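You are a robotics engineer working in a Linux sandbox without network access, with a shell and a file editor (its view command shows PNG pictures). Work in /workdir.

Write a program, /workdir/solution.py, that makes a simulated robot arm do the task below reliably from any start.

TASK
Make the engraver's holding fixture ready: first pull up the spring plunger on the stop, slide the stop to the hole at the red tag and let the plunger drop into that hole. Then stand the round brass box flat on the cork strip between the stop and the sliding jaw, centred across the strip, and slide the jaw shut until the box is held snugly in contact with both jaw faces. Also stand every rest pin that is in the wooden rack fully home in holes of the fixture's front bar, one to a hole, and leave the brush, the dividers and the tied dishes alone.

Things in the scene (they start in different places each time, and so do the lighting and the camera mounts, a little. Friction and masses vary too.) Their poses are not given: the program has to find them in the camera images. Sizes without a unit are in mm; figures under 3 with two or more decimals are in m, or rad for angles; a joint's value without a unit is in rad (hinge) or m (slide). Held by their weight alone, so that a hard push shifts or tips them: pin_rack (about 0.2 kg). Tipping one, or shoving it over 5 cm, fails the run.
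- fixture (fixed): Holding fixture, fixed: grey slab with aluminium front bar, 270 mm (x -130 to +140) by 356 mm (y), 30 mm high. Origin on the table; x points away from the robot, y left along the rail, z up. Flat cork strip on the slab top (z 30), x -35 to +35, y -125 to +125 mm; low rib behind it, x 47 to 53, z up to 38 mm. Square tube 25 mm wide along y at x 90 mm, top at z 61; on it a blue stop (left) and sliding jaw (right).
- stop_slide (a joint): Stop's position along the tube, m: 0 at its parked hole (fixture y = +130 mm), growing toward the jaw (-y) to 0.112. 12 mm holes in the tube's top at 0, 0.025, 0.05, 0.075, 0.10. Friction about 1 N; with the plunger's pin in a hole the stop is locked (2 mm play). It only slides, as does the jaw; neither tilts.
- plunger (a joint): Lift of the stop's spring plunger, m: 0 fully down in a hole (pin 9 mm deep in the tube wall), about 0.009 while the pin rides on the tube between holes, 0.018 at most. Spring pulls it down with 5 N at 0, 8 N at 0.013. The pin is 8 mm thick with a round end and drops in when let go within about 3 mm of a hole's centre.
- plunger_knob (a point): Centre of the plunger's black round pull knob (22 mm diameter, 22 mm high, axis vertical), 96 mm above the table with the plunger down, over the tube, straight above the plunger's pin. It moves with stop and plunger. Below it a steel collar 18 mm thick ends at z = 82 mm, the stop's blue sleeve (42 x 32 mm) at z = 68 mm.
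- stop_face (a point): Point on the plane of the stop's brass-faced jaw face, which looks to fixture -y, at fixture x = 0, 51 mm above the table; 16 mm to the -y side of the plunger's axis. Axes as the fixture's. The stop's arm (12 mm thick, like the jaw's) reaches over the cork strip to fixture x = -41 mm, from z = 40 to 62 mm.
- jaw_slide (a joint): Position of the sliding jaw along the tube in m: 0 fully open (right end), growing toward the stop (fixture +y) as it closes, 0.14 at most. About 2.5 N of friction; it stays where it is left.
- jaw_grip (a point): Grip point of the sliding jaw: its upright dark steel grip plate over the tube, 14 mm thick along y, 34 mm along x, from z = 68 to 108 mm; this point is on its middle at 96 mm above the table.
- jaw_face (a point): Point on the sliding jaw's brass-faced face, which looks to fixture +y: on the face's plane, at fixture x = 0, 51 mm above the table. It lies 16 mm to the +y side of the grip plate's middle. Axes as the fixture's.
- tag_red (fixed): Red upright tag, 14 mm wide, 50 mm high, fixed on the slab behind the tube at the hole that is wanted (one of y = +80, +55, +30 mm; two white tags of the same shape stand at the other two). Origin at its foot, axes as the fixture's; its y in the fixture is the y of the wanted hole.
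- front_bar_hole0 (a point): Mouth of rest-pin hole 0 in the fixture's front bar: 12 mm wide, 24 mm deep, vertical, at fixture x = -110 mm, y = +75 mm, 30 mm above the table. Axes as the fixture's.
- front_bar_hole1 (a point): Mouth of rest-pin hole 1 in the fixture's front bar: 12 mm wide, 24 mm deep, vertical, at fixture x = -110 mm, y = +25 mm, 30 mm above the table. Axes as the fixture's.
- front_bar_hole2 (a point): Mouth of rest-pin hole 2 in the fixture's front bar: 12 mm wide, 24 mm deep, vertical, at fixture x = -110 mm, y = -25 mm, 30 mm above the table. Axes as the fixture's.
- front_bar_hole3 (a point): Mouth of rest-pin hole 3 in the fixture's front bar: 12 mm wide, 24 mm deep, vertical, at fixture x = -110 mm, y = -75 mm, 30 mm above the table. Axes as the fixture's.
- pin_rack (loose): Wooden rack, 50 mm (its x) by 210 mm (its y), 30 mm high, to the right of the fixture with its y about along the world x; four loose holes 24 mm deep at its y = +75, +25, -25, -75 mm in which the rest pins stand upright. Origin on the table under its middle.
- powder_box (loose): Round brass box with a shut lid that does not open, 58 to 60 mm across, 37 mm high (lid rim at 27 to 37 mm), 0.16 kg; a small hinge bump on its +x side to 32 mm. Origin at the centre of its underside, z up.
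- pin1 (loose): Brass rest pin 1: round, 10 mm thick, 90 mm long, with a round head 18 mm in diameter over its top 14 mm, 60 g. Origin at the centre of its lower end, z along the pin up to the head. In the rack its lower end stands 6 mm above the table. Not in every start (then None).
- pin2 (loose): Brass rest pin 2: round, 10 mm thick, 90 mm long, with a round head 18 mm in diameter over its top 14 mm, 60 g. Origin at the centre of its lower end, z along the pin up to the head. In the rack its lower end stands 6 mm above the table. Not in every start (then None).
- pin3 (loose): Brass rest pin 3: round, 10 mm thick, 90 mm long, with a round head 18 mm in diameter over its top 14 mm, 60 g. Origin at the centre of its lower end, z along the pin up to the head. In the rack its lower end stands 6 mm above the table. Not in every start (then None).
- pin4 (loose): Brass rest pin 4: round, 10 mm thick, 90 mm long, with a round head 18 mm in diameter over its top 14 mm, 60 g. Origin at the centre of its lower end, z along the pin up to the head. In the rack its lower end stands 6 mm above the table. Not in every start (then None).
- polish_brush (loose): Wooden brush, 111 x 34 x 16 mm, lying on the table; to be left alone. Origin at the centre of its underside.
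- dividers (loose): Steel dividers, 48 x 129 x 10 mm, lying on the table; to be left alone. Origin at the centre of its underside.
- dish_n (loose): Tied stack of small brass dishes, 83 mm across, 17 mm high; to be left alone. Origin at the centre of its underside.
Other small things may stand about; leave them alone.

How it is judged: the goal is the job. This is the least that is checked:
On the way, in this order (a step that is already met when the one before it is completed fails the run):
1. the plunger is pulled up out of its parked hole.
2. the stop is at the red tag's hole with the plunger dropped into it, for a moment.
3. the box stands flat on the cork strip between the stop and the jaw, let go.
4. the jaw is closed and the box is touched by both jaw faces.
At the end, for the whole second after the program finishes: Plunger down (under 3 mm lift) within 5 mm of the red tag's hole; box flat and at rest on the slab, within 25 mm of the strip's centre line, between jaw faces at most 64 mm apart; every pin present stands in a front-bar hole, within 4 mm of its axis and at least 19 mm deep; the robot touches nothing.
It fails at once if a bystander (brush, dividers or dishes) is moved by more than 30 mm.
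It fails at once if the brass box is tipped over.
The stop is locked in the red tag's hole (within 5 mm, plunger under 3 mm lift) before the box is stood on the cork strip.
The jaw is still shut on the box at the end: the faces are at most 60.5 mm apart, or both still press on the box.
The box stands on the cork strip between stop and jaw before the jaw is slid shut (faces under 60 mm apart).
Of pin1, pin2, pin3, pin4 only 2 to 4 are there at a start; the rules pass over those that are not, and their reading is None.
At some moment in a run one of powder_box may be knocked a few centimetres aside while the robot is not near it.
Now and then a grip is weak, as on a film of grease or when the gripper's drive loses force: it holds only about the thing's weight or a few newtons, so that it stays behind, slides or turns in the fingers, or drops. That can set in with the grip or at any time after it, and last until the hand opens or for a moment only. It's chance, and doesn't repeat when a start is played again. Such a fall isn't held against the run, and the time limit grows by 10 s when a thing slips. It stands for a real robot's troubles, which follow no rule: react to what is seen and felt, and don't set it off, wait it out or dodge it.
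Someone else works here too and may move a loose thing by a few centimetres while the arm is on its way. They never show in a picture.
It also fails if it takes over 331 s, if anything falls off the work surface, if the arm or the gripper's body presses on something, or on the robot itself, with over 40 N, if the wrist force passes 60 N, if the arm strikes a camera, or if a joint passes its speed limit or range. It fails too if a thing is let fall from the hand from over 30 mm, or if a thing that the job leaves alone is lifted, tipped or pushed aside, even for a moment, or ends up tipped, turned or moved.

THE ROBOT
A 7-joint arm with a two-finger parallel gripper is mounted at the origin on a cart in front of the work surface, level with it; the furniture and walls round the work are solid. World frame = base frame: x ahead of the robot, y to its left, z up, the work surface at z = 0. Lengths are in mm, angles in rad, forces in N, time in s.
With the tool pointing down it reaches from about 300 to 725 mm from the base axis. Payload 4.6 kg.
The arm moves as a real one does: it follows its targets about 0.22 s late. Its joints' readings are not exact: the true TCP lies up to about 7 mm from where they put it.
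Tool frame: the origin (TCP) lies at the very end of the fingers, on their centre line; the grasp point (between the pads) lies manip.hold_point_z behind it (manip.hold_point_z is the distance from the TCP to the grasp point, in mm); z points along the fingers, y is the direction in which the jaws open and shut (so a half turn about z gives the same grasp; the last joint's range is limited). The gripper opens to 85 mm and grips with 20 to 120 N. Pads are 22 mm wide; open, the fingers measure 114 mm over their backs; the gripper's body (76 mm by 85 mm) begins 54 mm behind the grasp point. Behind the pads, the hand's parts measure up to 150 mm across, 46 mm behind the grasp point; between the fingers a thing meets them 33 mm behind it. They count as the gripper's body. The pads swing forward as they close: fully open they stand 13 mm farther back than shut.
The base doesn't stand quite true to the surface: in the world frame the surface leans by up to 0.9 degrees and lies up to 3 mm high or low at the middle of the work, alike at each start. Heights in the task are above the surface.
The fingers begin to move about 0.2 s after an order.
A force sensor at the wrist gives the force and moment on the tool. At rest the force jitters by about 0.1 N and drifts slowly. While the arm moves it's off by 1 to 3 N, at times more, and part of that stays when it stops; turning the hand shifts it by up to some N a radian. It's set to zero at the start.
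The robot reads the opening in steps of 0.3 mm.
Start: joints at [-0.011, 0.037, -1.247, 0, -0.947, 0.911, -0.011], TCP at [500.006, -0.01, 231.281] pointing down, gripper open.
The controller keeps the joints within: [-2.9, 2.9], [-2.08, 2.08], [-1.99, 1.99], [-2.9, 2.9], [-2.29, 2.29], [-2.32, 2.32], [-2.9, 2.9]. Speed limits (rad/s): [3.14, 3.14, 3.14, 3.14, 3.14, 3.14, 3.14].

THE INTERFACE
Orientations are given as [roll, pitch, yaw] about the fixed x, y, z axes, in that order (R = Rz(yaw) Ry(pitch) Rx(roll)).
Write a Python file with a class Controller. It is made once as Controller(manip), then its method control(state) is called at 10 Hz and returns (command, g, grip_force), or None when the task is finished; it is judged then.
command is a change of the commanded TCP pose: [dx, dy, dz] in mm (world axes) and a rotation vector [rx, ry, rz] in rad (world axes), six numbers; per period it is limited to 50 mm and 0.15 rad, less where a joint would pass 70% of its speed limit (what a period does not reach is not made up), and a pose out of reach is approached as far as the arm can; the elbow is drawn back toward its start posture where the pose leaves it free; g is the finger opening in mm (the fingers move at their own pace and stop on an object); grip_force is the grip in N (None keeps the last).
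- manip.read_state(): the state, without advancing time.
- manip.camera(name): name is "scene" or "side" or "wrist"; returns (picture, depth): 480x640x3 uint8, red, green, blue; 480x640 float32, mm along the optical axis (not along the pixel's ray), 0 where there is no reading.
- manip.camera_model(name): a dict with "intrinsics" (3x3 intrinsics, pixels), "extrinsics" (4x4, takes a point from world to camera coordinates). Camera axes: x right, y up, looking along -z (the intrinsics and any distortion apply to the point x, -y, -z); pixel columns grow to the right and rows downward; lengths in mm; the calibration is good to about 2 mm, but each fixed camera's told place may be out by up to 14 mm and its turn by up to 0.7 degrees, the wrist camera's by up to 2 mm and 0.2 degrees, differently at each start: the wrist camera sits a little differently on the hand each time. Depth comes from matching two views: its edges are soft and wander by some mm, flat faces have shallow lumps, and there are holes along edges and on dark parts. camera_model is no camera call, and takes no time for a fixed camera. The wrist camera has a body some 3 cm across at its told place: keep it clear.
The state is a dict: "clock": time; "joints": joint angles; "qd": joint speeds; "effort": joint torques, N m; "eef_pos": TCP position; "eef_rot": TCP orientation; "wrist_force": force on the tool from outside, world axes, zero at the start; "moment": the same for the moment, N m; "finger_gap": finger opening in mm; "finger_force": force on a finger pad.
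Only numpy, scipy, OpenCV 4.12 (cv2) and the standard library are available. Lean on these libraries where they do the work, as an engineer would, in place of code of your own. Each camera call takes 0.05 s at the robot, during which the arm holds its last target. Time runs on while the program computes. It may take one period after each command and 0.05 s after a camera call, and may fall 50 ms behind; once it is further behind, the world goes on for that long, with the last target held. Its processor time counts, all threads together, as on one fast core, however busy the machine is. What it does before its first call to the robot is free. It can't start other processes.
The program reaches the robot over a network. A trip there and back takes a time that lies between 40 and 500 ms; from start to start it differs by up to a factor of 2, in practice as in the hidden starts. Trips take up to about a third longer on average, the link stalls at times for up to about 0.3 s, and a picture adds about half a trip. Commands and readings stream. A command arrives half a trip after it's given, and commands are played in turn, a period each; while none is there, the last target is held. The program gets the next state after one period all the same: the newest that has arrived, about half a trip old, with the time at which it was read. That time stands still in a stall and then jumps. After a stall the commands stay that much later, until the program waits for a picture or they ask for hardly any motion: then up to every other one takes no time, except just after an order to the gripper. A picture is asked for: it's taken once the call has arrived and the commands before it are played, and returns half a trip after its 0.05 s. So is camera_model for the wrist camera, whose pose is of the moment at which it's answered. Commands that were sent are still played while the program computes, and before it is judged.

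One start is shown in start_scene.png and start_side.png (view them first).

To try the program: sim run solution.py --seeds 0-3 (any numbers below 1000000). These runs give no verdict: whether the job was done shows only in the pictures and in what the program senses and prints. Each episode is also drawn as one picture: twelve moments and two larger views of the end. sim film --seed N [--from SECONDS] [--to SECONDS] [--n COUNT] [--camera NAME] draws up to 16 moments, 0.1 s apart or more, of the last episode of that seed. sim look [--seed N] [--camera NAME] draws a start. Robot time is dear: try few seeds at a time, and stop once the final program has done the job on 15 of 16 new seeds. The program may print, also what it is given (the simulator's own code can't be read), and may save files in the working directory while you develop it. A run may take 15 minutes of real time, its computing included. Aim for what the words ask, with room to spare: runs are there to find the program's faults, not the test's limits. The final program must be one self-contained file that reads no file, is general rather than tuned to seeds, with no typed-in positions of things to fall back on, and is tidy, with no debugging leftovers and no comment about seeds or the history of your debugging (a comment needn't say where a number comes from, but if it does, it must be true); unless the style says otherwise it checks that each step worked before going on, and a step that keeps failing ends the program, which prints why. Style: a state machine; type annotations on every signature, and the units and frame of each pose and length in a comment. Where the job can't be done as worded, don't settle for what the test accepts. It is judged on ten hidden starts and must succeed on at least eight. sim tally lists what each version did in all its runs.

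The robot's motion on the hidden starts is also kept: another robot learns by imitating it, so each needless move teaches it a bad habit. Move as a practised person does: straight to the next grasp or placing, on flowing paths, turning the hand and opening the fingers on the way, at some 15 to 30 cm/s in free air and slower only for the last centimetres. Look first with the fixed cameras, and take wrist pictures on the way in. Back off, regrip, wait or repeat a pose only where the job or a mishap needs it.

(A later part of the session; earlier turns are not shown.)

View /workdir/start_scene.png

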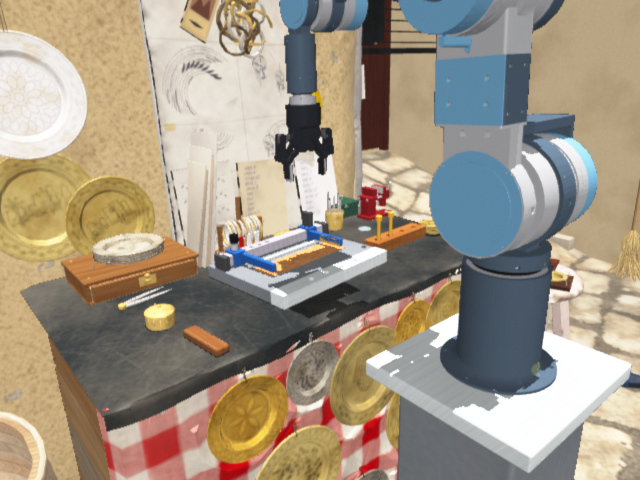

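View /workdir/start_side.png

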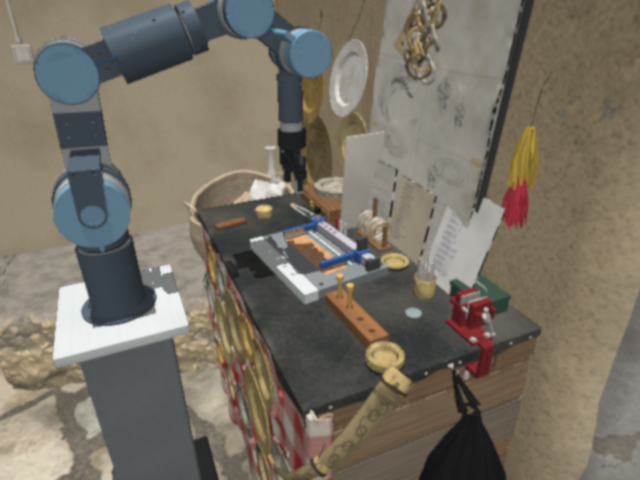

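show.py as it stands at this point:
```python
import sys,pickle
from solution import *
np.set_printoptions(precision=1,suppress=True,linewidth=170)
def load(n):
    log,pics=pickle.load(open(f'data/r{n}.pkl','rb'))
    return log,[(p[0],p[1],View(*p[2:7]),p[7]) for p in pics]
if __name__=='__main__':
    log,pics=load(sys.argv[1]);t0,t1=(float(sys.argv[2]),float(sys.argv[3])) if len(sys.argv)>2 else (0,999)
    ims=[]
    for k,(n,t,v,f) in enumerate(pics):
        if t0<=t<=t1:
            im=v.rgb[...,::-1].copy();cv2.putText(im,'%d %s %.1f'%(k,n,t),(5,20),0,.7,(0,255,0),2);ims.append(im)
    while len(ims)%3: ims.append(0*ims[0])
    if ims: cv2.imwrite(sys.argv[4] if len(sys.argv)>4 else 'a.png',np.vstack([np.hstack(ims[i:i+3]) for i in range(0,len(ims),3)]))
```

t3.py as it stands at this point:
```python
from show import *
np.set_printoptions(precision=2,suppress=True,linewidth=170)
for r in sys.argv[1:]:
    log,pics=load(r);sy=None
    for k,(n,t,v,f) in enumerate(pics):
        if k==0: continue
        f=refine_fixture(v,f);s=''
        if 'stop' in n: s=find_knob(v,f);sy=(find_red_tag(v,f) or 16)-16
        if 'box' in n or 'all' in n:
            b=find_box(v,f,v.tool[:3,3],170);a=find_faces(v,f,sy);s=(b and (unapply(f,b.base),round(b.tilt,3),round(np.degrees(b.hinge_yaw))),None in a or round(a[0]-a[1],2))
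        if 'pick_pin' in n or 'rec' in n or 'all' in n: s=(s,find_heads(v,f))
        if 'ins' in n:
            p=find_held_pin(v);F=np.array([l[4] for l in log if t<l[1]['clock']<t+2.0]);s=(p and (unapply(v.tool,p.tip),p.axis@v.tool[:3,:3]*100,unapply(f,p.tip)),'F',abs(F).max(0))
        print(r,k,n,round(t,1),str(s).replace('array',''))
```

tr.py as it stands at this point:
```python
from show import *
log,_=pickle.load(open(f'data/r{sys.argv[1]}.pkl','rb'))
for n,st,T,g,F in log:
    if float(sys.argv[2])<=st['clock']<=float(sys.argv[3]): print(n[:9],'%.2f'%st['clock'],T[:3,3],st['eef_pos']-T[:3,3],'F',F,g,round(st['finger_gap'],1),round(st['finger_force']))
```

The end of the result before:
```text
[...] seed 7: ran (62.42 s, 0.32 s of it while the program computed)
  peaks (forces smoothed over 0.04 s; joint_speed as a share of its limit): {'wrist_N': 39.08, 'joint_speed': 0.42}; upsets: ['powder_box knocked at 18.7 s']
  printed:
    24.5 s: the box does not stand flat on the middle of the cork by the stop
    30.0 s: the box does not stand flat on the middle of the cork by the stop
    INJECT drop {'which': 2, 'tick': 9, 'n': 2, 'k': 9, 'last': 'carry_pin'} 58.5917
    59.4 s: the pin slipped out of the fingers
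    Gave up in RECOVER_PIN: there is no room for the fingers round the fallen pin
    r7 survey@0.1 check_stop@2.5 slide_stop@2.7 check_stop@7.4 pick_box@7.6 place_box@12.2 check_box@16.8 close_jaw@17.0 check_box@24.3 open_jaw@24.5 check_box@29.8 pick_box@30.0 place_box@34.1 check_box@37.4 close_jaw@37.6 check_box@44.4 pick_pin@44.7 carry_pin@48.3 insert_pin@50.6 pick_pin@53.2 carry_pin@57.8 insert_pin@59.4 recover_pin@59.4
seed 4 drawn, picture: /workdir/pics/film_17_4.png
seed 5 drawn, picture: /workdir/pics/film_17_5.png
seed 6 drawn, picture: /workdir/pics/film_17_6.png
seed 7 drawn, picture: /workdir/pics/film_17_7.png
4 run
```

```bash
cd /workdir; python3 - <<'E'
from show import *
ims=[]
for r,t0,t1 in ((8,40,50),(6,30,41),(9,31,42),(7,16,31),(7,59,70)):
    log,pics=load(r)
    for k,(n,t,v,f) in enumerate(pics):
        if t0<=t<=t1 and (r!=8 or t>40.5):
            im=v.rgb[...,::-1].copy();cv2.putText(im,'r%d %d %s %.1f'%(r,k,n,t),(5,20),0,.7,(0,255,0),2);ims.append(im)
while len(ims)%3: ims.append(0*ims[0])
cv2.imwrite('a.png',np.vstack([np.hstack(ims[i:i+3]) for i in range(0,len(ims),3)]))
E
python3 t3.py 6 7 8 9 | grep -v pick_pin; python3 tr.py 7 19 23.5;  python3 tr.py 8 43.8 51
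```

View /workdir/a.png

```text
6 1 check_stop 2.9 [ 89.88 131.21 106.95]
6 2 check_stop 8.4 [ 89.74  79.89 106.83]
6 3 pick_box 10.5 ((([ 10.68, 323.55,  -0.3 ]), 0.01, 158), True)
6 4 pick_box 11.9 ((([ 10.43, 324.2 ,  -0.84]), 0.017, 154), True)
6 5 place_box 15.8 ((([ 1.04, 29.54, 76.43]), 0.013, 148), True)
6 6 check_box 18.1 ((([ 0.22, 34.73, 29.94]), 0.009, 143), True)
6 7 check_box 25.6 ((([ 0.47, 37.98, 29.96]), 0.004, 58), 56.91)
6 9 recover_pin 32.5 ('', [])
6 10 recover_pin 35.2 ('', [])
6 11 insert_pin 40.8 ((([57.19,  0.55, 51.96]), ([-74.22,  -0.62, -67.02]), ([-109.14,   75.91,   46.87])), 'F', ([0.75, 0.65, 0.75]))
6 13 insert_pin 50.5 ((([-2.11, -0.32, 65.17]), ([  0.94,   0.35, -99.99]), ([-114.38,   23.37,   42.47])), 'F', ([0.33, 0.8 , 0.78]))
6 14 check_all 53.6 (((([ 1.11, 37.65, 29.94]), 0.007, 58), 56.97), [([-109.11,   73.81,   95.91]), ([-108.43,   24.69,   95.81])])
7 1 check_stop 2.7 [ 89.07 130.26 106.72]
7 2 check_stop 7.6 [ 89.54  79.78 106.63]
7 3 pick_box 9.5 ((([ -2.25, 325.06,   0.93]), 0.016, 14), True)
7 4 pick_box 10.7 ((([ -1.72, 324.94,   0.68]), 0.009, 10), True)
7 5 place_box 14.8 ((([ 1.72, 29.68, 77.84]), 0.018, 34), True)
7 6 check_box 17.0 ((([ 0.22, 34.11, 29.86]), 0.01, 34), True)
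7 7 check_box 24.5 ((([-43.33,  38.21,  29.9 ]), 0.011, 52), 55.26)
7 8 check_box 30.0 ((([-43.52,  37.51,  29.85]), 0.01, 22), 155.55)
7 9 pick_box 31.5 ((([-43.56,  36.29,  29.89]), 0.006, 56), 156.03)
7 10 pick_box 32.8 ((([-43.55,  38.7 ,  29.86]), 0.003, 22), True)
7 11 place_box 35.4 ((([-2.84, 29.62, 77.47]), 0.028, 28), True)
7 12 check_box 37.6 ((([ 0.38, 36.46, 29.88]), 0.013, 7), True)
7 13 check_box 44.7 ((([ 0.52, 38.07, 29.95]), 0.007, 56), 56.3)
7 15 insert_pin 51.4 ((([-2.74,  0.1 , 65.49]), ([  1.4 ,  -0.18, -99.99]), ([-111.22,   73.56,   43.23])), 'F', ([0.44, 1.12, 0.53]))
7 17 recover_pin 61.0 ('', [])
8 1 check_stop 2.6 [ 89.8  130.28 107.17]
8 2 check_stop 7.7 [ 89.98  79.82 106.97]
8 3 pick_box 9.6 ((([ -1.74, 310.44,   0.82]), 0.01, 28), True)
8 4 pick_box 10.6 ((([ -1.19, 309.85,   1.07]), 0.002, 26), True)
8 5 place_box 14.4 ((([ 1.92, 29.84, 77.04]), 0.016, 34), True)
8 6 check_box 16.6 ((([ 0.03, 34.47, 29.95]), 0.01, 38), True)
8 7 check_box 23.6 ((([ 0.26, 38.02, 30.  ]), 0.01, 56), 56.86)
8 9 insert_pin 30.5 ((([-2.08,  0.06, 64.94]), ([  1.05,   0.08, -99.99]), ([-113.19,   73.06,   44.52])), 'F', ([0.7 , 0.41, 0.79]))
8 11 insert_pin 40.2 (None, 'F', ([0.72, 0.54, 0.87]))
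8 12 recover_pin 41.8 ('', [([-108.94,   74.49,   95.93])])
8 13 recover_pin 44.1 ('', [])
8 14 insert_pin 49.1 ((([66.45,  0.31, 39.87]), ([-84.87,  -0.5 , -52.88]), ([-107.25,   27.25,   47.89])), 'F', ([0.64, 0.65, 0.65]))
8 16 insert_pin 58.5 ((([-2.52, -0.27, 65.19]), ([  1.54,   0.34, -99.99]), ([-114.76,  -26.89,   42.18])), 'F', ([0.59, 0.44, 0.62]))
8 17 check_all 61.7 (((([ 0.22, 37.59, 29.97]), 0.006, 122), 56.97), [([-108.86,   74.31,   96.  ]), ([-109.36,   24.3 ,   95.92]), ([-108.59,  -23.76,   95.94])])
9 1 check_stop 3.1 [ 89.9  130.94 106.98]
9 2 check_stop 9.4 [ 89.75  29.06 106.93]
9 3 pick_box 11.6 ((([-29.91, 377.12,   1.77]), 0.016, 10), True)
9 4 pick_box 12.9 ((([-29.88, 377.51,   1.6 ]), 0.012, 10), True)
9 5 place_box 17.4 ((([ -0.3 , -20.57,  77.43]), 0.024, 40), 110.7)
9 6 check_box 19.7 ((([  0.47, -15.65,  29.92]), 0.006, 38), 114.29)
9 7 check_box 26.5 ((([  0.48, -12.63,  30.03]), 0.006, 58), 57.17)
9 9 recover_pin 33.6 ('', [])
9 10 recover_pin 36.3 ('', [])
9 11 insert_pin 41.7 ((([66.35,  0.37, 39.68]), ([-84.98,  -0.2 , -52.71]), ([-109.43,   77.57,   49.24])), 'F', ([0.46, 0.39, 0.62]))
9 13 insert_pin 51.4 ((([-2.24, -0.06, 65.33]), ([  1.12,   0.21, -99.99]), ([-113.54,   21.07,   40.74])), 'F', ([0.35, 0.58, 0.69]))
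9 15 insert_pin 60.7 ((([-2.14,  0.01, 65.38]), ([   0.86,    0.24, -100.  ]), ([-111.62,  -25.09,   44.37])), 'F', ([0.33, 0.39, 0.73]))
9 17 insert_pin 70.1 ((([-2.2 ,  0.17, 65.34]), ([  1.06,   0.03, -99.99]), ([-111.51,  -74.8 ,   44.35])), 'F', ([0.35, 1.12, 0.74]))
9 18 check_all 73.6 (((([  0.73, -12.23,  29.86]), 0.006, 122), 56.99), [([-108.8 ,   74.12,   95.82]), ([-108.2 ,   25.08,   95.81]), ([-108.38,  -24.46,   95.8 ]), ([-108.23,  -74.06,   95.87])])
close_jaw 19.06 [ 648.8 -111.3   97. ] [-1.2  2.6 31.8] F [ 1.9 -0.9  0.3] 38.0 37.9 0
close_jaw 19.16 [ 648.8 -111.4   93.6] [-0.6  1.2 26.7] F [ 2.4 -1.2  0.3] 38.0 37.9 0
close_jaw 19.24 [ 648.8 -111.4   93.6] [-0.3  0.6 20.3] F [ 1.7 -0.7  0.5] 0.0 37.9 0
close_jaw 19.36 [ 648.8 -111.4   93.6] [ 0.   0.3 12.1] F [0. 0. 0.] 0.0 37.9 0
close_jaw 19.44 [ 648.8 -111.4   93.6] [0.1 0.2 7.1] F [0. 0. 0.] 0.0 37.9 0
close_jaw 19.55 [ 648.8 -111.4   93.6] [0.1 0.1 3. ] F [0. 0. 0.] 0.0 37.9 0
close_jaw 19.66 [ 648.8 -111.4   93.6] [0.2 0.  1.4] F [-0.3 -0.1  0.1] 0.0 25.9 0
close_jaw 19.76 [ 648.9 -107.7   93.6] [ 0.4 -3.9  1.1] F [-12.    2.2  16. ] 0.0 13.6 28
close_jaw 19.85 [648.9 -99.1  93.5] [  0.3 -12.5   1.2] F [-12.8   1.2  16.5] 0.0 13.6 29
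close_jaw 19.96 [649.  -90.2  93.4] [  0.3 -21.4   1.3] F [-16.7   2.4  20.9] 0.0 13.6 29
close_jaw 20.06 [649.  -81.3  93.3] [  0.3 -29.5   1.4] F [-15.8  -2.6  20.2] 0.0 13.6 29
close_jaw 20.16 [649.1 -72.4  93.3] [  0.3 -34.6   1.4] F [-15.1  -2.4  20.4] 0.0 13.6 29
close_jaw 20.26 [649.1 -63.6  93.2] [  0.4 -37.1   1.5] F [-18.   -2.2  21. ] 0.0 13.6 30
close_jaw 20.36 [649.2 -54.7  93.1] [  0.4 -38.1   1.5] F [-17.6  -2.2  20.7] 0.0 13.6 29
close_jaw 20.46 [649.2 -45.8  93. ] [  0.5 -38.4   1.6] F [-17.   -2.8  20.3] 0.0 13.6 29
close_jaw 20.55 [649.3 -36.9  93. ] [  0.6 -39.3   1.6] F [-16.2  -2.8  20. ] 0.0 13.6 29
close_jaw 20.66 [649.3 -28.1  92.9] [  0.8 -38.5   1.7] F [-15.1  -2.8  19.8] 0.0 13.6 29
close_jaw 20.76 [649.4 -19.2  92.8] [  0.9 -38.5   1.7] F [-14.3  -3.   19.9] 0.0 13.6 29
close_jaw 20.85 [649.4 -10.3  92.7] [  0.9 -39.2   1.8] F [-13.3  -2.5  20.1] 0.0 13.6 29
close_jaw 20.96 [649.5  -1.4  92.7] [  1.1 -38.4   1.8] F [-12.8  -2.6  19.3] 0.0 13.6 29
close_jaw 21.06 [649.5   6.8  92.6] [  1.2 -37.8   1.9] F [-11.3  -3.   18.8] 0.0 13.6 29
close_jaw 21.14 [649.5   9.8  92.6] [  1.3 -33.3   1.9] F [-10.   -2.6  18.4] 0.0 13.6 29
close_jaw 21.25 [649.5  10.7  92.6] [  1.4 -24.5   1.8] F [-7.6 -2.5 17.3] 0.0 13.6 28
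close_jaw 21.36 [649.5  11.6  92.5] [  1.5 -16.1   1.8] F [-3.7 -2.1 14.2] 0.0 13.6 28
close_jaw 21.46 [649.5  12.5  92.5] [  1.6 -10.2   1.8] F [-0.5 -2.5  9.5] 0.0 13.6 27
close_jaw 21.56 [649.5  13.3  92.5] [ 1.6 -6.9  1.9] F [ 2.1 -2.4  5.9] 0.0 13.6 26
close_jaw 21.66 [649.5  14.2  92.5] [ 1.7 -5.4  1.9] F [ 2.1 -2.2  6. ] 0.0 13.6 26
close_jaw 21.75 [649.5  15.1  92.5] [ 1.7 -4.9  1.9] F [ 1.2 -2.7  6.4] 0.0 13.6 26
close_jaw 21.86 [649.6  16.   92.5] [ 1.7 -4.5  1.9] F [ 0.3 -2.8  7.3] 0.0 13.6 26
close_jaw 21.96 [649.6  16.9  92.5] [ 1.8 -4.4  1.9] F [-0.9 -2.9  7.6] 0.0 13.6 27
close_jaw 22.02 [649.6  17.8  92.5] [ 1.8 -4.7  1.9] F [-1.3 -2.7  8.3] 0.0 13.6 27
close_jaw 22.15 [649.6  18.7  92.5] [ 1.8 -4.6  1.9] F [-0.8 -3.9  7.6] 0.0 13.6 27
close_jaw 22.26 [649.6  19.6  92.5] [ 1.8 -4.6  1.9] F [-0.8 -3.8  7.9] 0.0 13.6 27
close_jaw 22.36 [649.6  20.4  92.5] [ 1.8 -4.7  1.9] F [-0.8 -4.   7.9] 0.0 13.6 27
close_jaw 22.46 [649.6  21.3  92.5] [ 1.8 -4.8  1.9] F [-0.9 -4.4  8.2] 0.0 13.6 27
close_jaw 22.54 [649.6  22.2  92.5] [ 1.8 -5.2  1.9] F [-1.  -7.4  8.6] 0.0 13.6 27
close_jaw 22.66 [649.6  22.2  92.5] [ 1.8 -4.8  1.9] F [ -1.  -11.2   9.1] 36.0 13.6 27
close_jaw 22.76 [649.6  22.2  92.5] [ 1.8 -4.4  1.9] F [ -1.2 -14.8  10.1] 36.0 13.6 27
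close_jaw 22.86 [649.6  22.2  92.5] [ 1.8 -4.1  1.9] F [ -1.5 -18.2  10.8] 36.0 13.6 27
close_jaw 22.96 [649.6  22.2  92.5] [ 1.8 -3.9  1.9] F [ -1.5 -20.6  10.8] 36.0 13.6 27
close_jaw 23.05 [649.5  22.3  96.1] [ 1.6 -3.  -2.2] F [-0.3 -0.2  0.1] 36.0 19.5 0
close_jaw 23.14 [649.3  22.4 107.1] [  1.2  -1.2 -13.9] F [-0.4  0.1  0.5] 36.0 33.1 0
close_jaw 23.25 [649.   22.5 123.3] [  1.2  -0.6 -30.4] F [-0.  -0.1  0.3] 36.0 36.0 0
close_jaw 23.35 [643.6  23.6 137.2] [  6.1  -1.3 -44.5] F [ 0.1 -0.2  0.1] 36.0 36.0 0
close_jaw 23.44 [630.2  26.1 143.2] [ 19.   -3.8 -48.8] F [-0.2 -0.2 -0.6] 36.0 36.0 0
recover_p 43.86 [429.   32.4  77.5] [-0.2  1.5  3.8] F [ 0.6  2.8 -1.9] 34.0 33.9 0
recover_p 43.96 [429.2  31.   74.7] [-0.1  2.   4.8] F [0. 0. 0.] 34.0 33.9 0
recover_p 44.27 [429.6  27.8  68.1] [-0.3  4.6 10. ] F [-0.4  0.   0.1] 34.0 33.9 0
recover_p 44.38 [430.1  24.6  61.5] [-0.8  7.7 16.4] F [-0.3  0.1  0.4] 34.0 33.9 0
recover_p 44.47 [430.6  22.4  57.1] [-1.2  9.5 19.8] F [-0.3  0.2  0.6] 34.0 33.9 0
recover_p 44.58 [431.1  20.2  53.1] [-1.2  9.5 20.4] F [0.1 0.1 0.8] 34.0 33.9 0
recover_p 44.67 [431.7  18.1  49. ] [-1.5  9.2 19.3] F [ 0.3 -0.2 -0.2] 34.0 33.9 0
recover_p 44.77 [432.3  15.9  44.9] [-1.9  9.  18.1] F [-0.4 -0.2  0.3] 34.0 33.9 0
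recover_p 44.87 [432.6  14.8  42.8] [-1.8  8.1 15.9] F [-0.7  0.1 -0.1] 34.0 33.9 0
recover_p 44.97 [432.8  14.1  41.6] [-1.6  6.7 12.6] F [-0.2 -0.1  0.1] 34.0 33.9 0
recover_p 45.07 [432.9  13.5  40.4] [-1.4  5.4  9.6] F [-0.8  0.1  0.1] 34.0 33.9 0
recover_p 45.17 [433.1  12.9  39.2] [-1.   4.   7.4] F [-0.1 -0.1 -0.3] 34.0 33.9 0
recover_p 45.27 [433.3  12.3  38.1] [-0.7  3.1  6. ] F [-0.3 -0.1  0.5] 34.0 33.9 0
recover_p 45.38 [433.3  12.3  38.1] [-0.4  2.2  4.3] F [-0.3 -0.2  0.7] 4.0 33.9 0
recover_p 45.48 [433.3  12.3  38.1] [-0.2  1.4  2.9] F [0. 0. 0.] 4.0 33.9 0
recover_p 45.57 [433.3  12.3  38.1] [-0.   0.8  1.7] F [0. 0. 0.] 4.0 33.9 0
recover_p 45.67 [433.3  12.3  38.1] [0.1 0.3 0.9] F [0. 0. 0.] 4.0 33.9 0
recover_p 45.77 [433.3  12.3  38.1] [0.2 0.1 0.5] F [ 0.2  0.3 -0.2] 4.0 20.8 0
carry_pin 45.88 [433.2  12.3  41.8] [ 0.3 -0.  -3.2] F [-0.2  0.5  2.1] 4.0 16.0 36
carry_pin 45.97 [433.   12.4  52.9] [  0.6  -0.1 -14.3] F [-0.5  0.6  2.8] 4.0 16.0 36
carry_pin 46.08 [432.7  12.4  68.7] [  0.8  -0.2 -30.2] F [-0.4  0.8  3.3] 4.0 16.0 36
carry_pin 46.16 [432.4  12.5  84.6] [  1.2  -0.2 -45.9] F [-0.2  0.  -0.1] 4.0 16.0 35
carry_pin 46.27 [432.1  12.6 100.5] [  1.3  -0.8 -57.4] F [-0.5 -0.1 -1.4] 4.0 16.0 35
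carry_pin 46.37 [431.3  15.7 117.4] [  2.1  -4.2 -64.4] F [-0.3 -0.1 -1.1] 4.0 16.0 35
carry_pin 46.48 [429.3  25.2 132.7] [  4.1 -13.3 -65.2] F [-0.1  0.5 -0.7] 4.0 16.0 35
carry_pin 46.57 [427.4  34.3 143.5] [  5.8 -22.1 -62.3] F [-0.2  0.7 -0.6] 4.0 16.0 35
carry_pin 46.65 [426.3  40.5 152.7] [  6.8 -27.5 -58.3] F [-0.   1.  -1.5] 4.0 16.0 35
carry_pin 46.77 [425.8  44.6 161.5] [  6.3 -28.2 -47.3] F [ 0.3  1.  -0.6] 4.0 16.0 35
carry_pin 46.87 [425.6  47.2 169.7] [  3.8 -25.  -43.6] F [ 0.9  1.2 -0.3] 4.0 16.0 35
carry_pin 46.97 [425.9  48.6 177.1] [  0.  -18.8 -40.9] F [ 0.9  0.5 -0.1] 4.0 16.0 35
carry_pin 47.06 [426.4  49.1 183.6] [ -3.  -12.9 -38.7] F [ 0.4  1.  -0.3] 4.0 16.0 35
carry_pin 47.17 [427.2  49.1 189.1] [ -5.4  -6.5 -33.9] F [-0.6 -0.9  0.6] 4.0 16.0 35
carry_pin 47.27 [428.1  49.  193.5] [ -6.6  -2.6 -30.6] F [-0.3 -0.4  0.7] 4.0 16.0 35
carry_pin 47.27 [429.1  49.3 196.8] [ -7.6  -2.9 -33.8] F [-0.3 -0.4  0.7] 4.0 16.0 35
carry_pin 47.48 [429.7  51.5 198.7] [ -7.1  -0.1 -20.1] F [ 0.6 -1.6  0.6] 4.0 16.0 35
carry_pin 47.58 [429.6  57.7 197.1] [ -4.9  -5.5 -12.5] F [-0.4 -0.   1.2] 4.0 16.0 35
carry_pin 47.67 [428.7  66.1 185.5] [ -3.3 -15.6   3.2] F [ 0.6 -2.1  1.1] 4.0 16.0 35
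carry_pin 47.76 [428.8  67.4 169.8] [ -2.5 -16.1  22.1] F [ 1.7 -2.1  1.5] 4.0 16.0 35
carry_pin 47.88 [429.1  67.3 153.9] [ -1.5 -13.8  41.4] F [ 1.  -1.6  1.5] 4.0 16.0 35
carry_pin 47.96 [429.4  67.2 138.1] [ -1.1 -11.2  58.1] F [ 0.9 -2.6  2. ] 4.0 16.0 35
carry_pin 48.06 [429.6  67.2 127. ] [-0.7 -6.4 65.9] F [ 0.4 -1.5  2.5] 4.0 16.0 35
carry_pin 48.17 [429.6  67.1 123.3] [-0.4 -2.9 60.3] F [ 0.5 -1.8  2.2] 4.0 16.0 35
insert_pi 48.27 [429.6  67.1 123.3] [-0.1 -1.1 45.7] F [ 0.4 -2.3  1.1] 4.0 16.0 35
insert_pi 48.38 [429.6  67.1 123.3] [ 0.2 -0.8 30.6] F [ 1.3 -2.6  0.9] 4.0 16.0 35
insert_pi 48.47 [429.6  67.1 123.3] [ 0.1 -0.6 18.1] F [ 1.4 -2.1  0.6] 4.0 16.0 35
insert_pi 48.56 [429.6  67.1 123.3] [ 0.1 -0.4  9.3] F [ 0.8 -2.5  0.8] 4.0 16.0 35
insert_pi 48.67 [429.6  67.1 123.3] [ 0.1 -0.2  4. ] F [ 0.5 -1.7  1. ] 4.0 16.0 35
insert_pi 48.77 [429.6  67.1 123.3] [ 0.3 -0.1  2. ] F [ 0.9 -2.3  1.1] 4.0 16.0 35
insert_pi 48.88 [428.8  66.4 120. ] [1.2 0.7 4.4] F [0. 0. 0.] 4.0 16.0 35
insert_pi 49.14 [427.2  65.2 114.3] [2.7 1.8 9.4] F [ 0.1 -0.2 -0.1] 4.0 16.0 35
insert_pi 49.26 [426.9  64.9 111. ] [ 3.   2.2 12.5] F [-0.1 -0.2 -0.1] 4.0 16.0 35
insert_pi 49.36 [427.   64.9 108.1] [ 2.5  2.4 14. ] F [ 0.1 -0.1  0.3] 4.0 16.0 35
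insert_pi 49.45 [427.   64.8 106.9] [ 1.5  2.  12.2] F [-0.1 -0.3  0.6] 4.0 16.0 35
insert_pi 49.56 [427.   64.8 105.8] [0.6 1.  9.4] F [ 0.6 -0.1 -0.4] 4.0 16.0 35
insert_pi 49.66 [427.   64.8 104.6] [0.4 0.4 7.6] F [-0.1 -0.2 -0.6] 4.0 16.0 35
insert_pi 49.76 [427.1  64.8 103.4] [0.3 0.2 6.4] F [ 0.2  0.  -0.1] 4.0 16.0 35
insert_pi 49.85 [427.1  64.8 102.2] [0.2 0.1 5.9] F [-0.3  0.  -0.2] 4.0 16.0 35
insert_pi 49.96 [427.1  64.8 101. ] [0.2 0.  5.5] F [-0.1 -0.3  0.1] 4.0 16.0 35
insert_pi 50.06 [427.2  64.7  96.7] [0.1 0.  8.5] F [-0.3 -0.2  0.1] 4.0 16.0 35
insert_pi 50.15 [427.3  64.7  91.7] [-0.   0.  12.3] F [-0.1 -0.1 -0.4] 4.0 16.0 35
insert_pi 50.25 [427.4  64.6  86.8] [-0.1 -0.  16. ] F [-0.2  0.1 -0.2] 4.0 16.0 35
insert_pi 50.35 [427.5  64.6  83.5] [-0.  -0.1 17.2] F [-0.4  0.6 -0.3] 4.0 16.0 35
insert_pi 50.46 [427.5  64.6  83.5] [ 0.  -0.2 13.4] F [0.2 0.5 0. ] 36.0 16.0 35
insert_pi 50.56 [427.5  64.6  83.5] [ 0.1 -0.2  9. ] F [ 0.1  0.3 -0. ] 36.0 16.0 35
insert_pi 50.66 [427.5  64.6  83.5] [ 0.1 -0.1  4.9] F [ 0.2  0.3 -0.3] 36.0 16.0 35
insert_pi 50.75 [427.5  64.6  83.5] [ 0.1 -0.1  2.4] F [-0.   0.2 -0.3] 36.0 16.0 35
pick_pin 50.86 [428.6  61.7  85.6] [-1.   2.9 -0.9] F [ 0.2 -0.2  0.4] 36.0 28.3 0
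pick_pin 50.95 [432.   53.1  91.7] [-4.4 11.5 -7.5] F [ 0.1 -0.   0.1] 36.0 36.0 0
```

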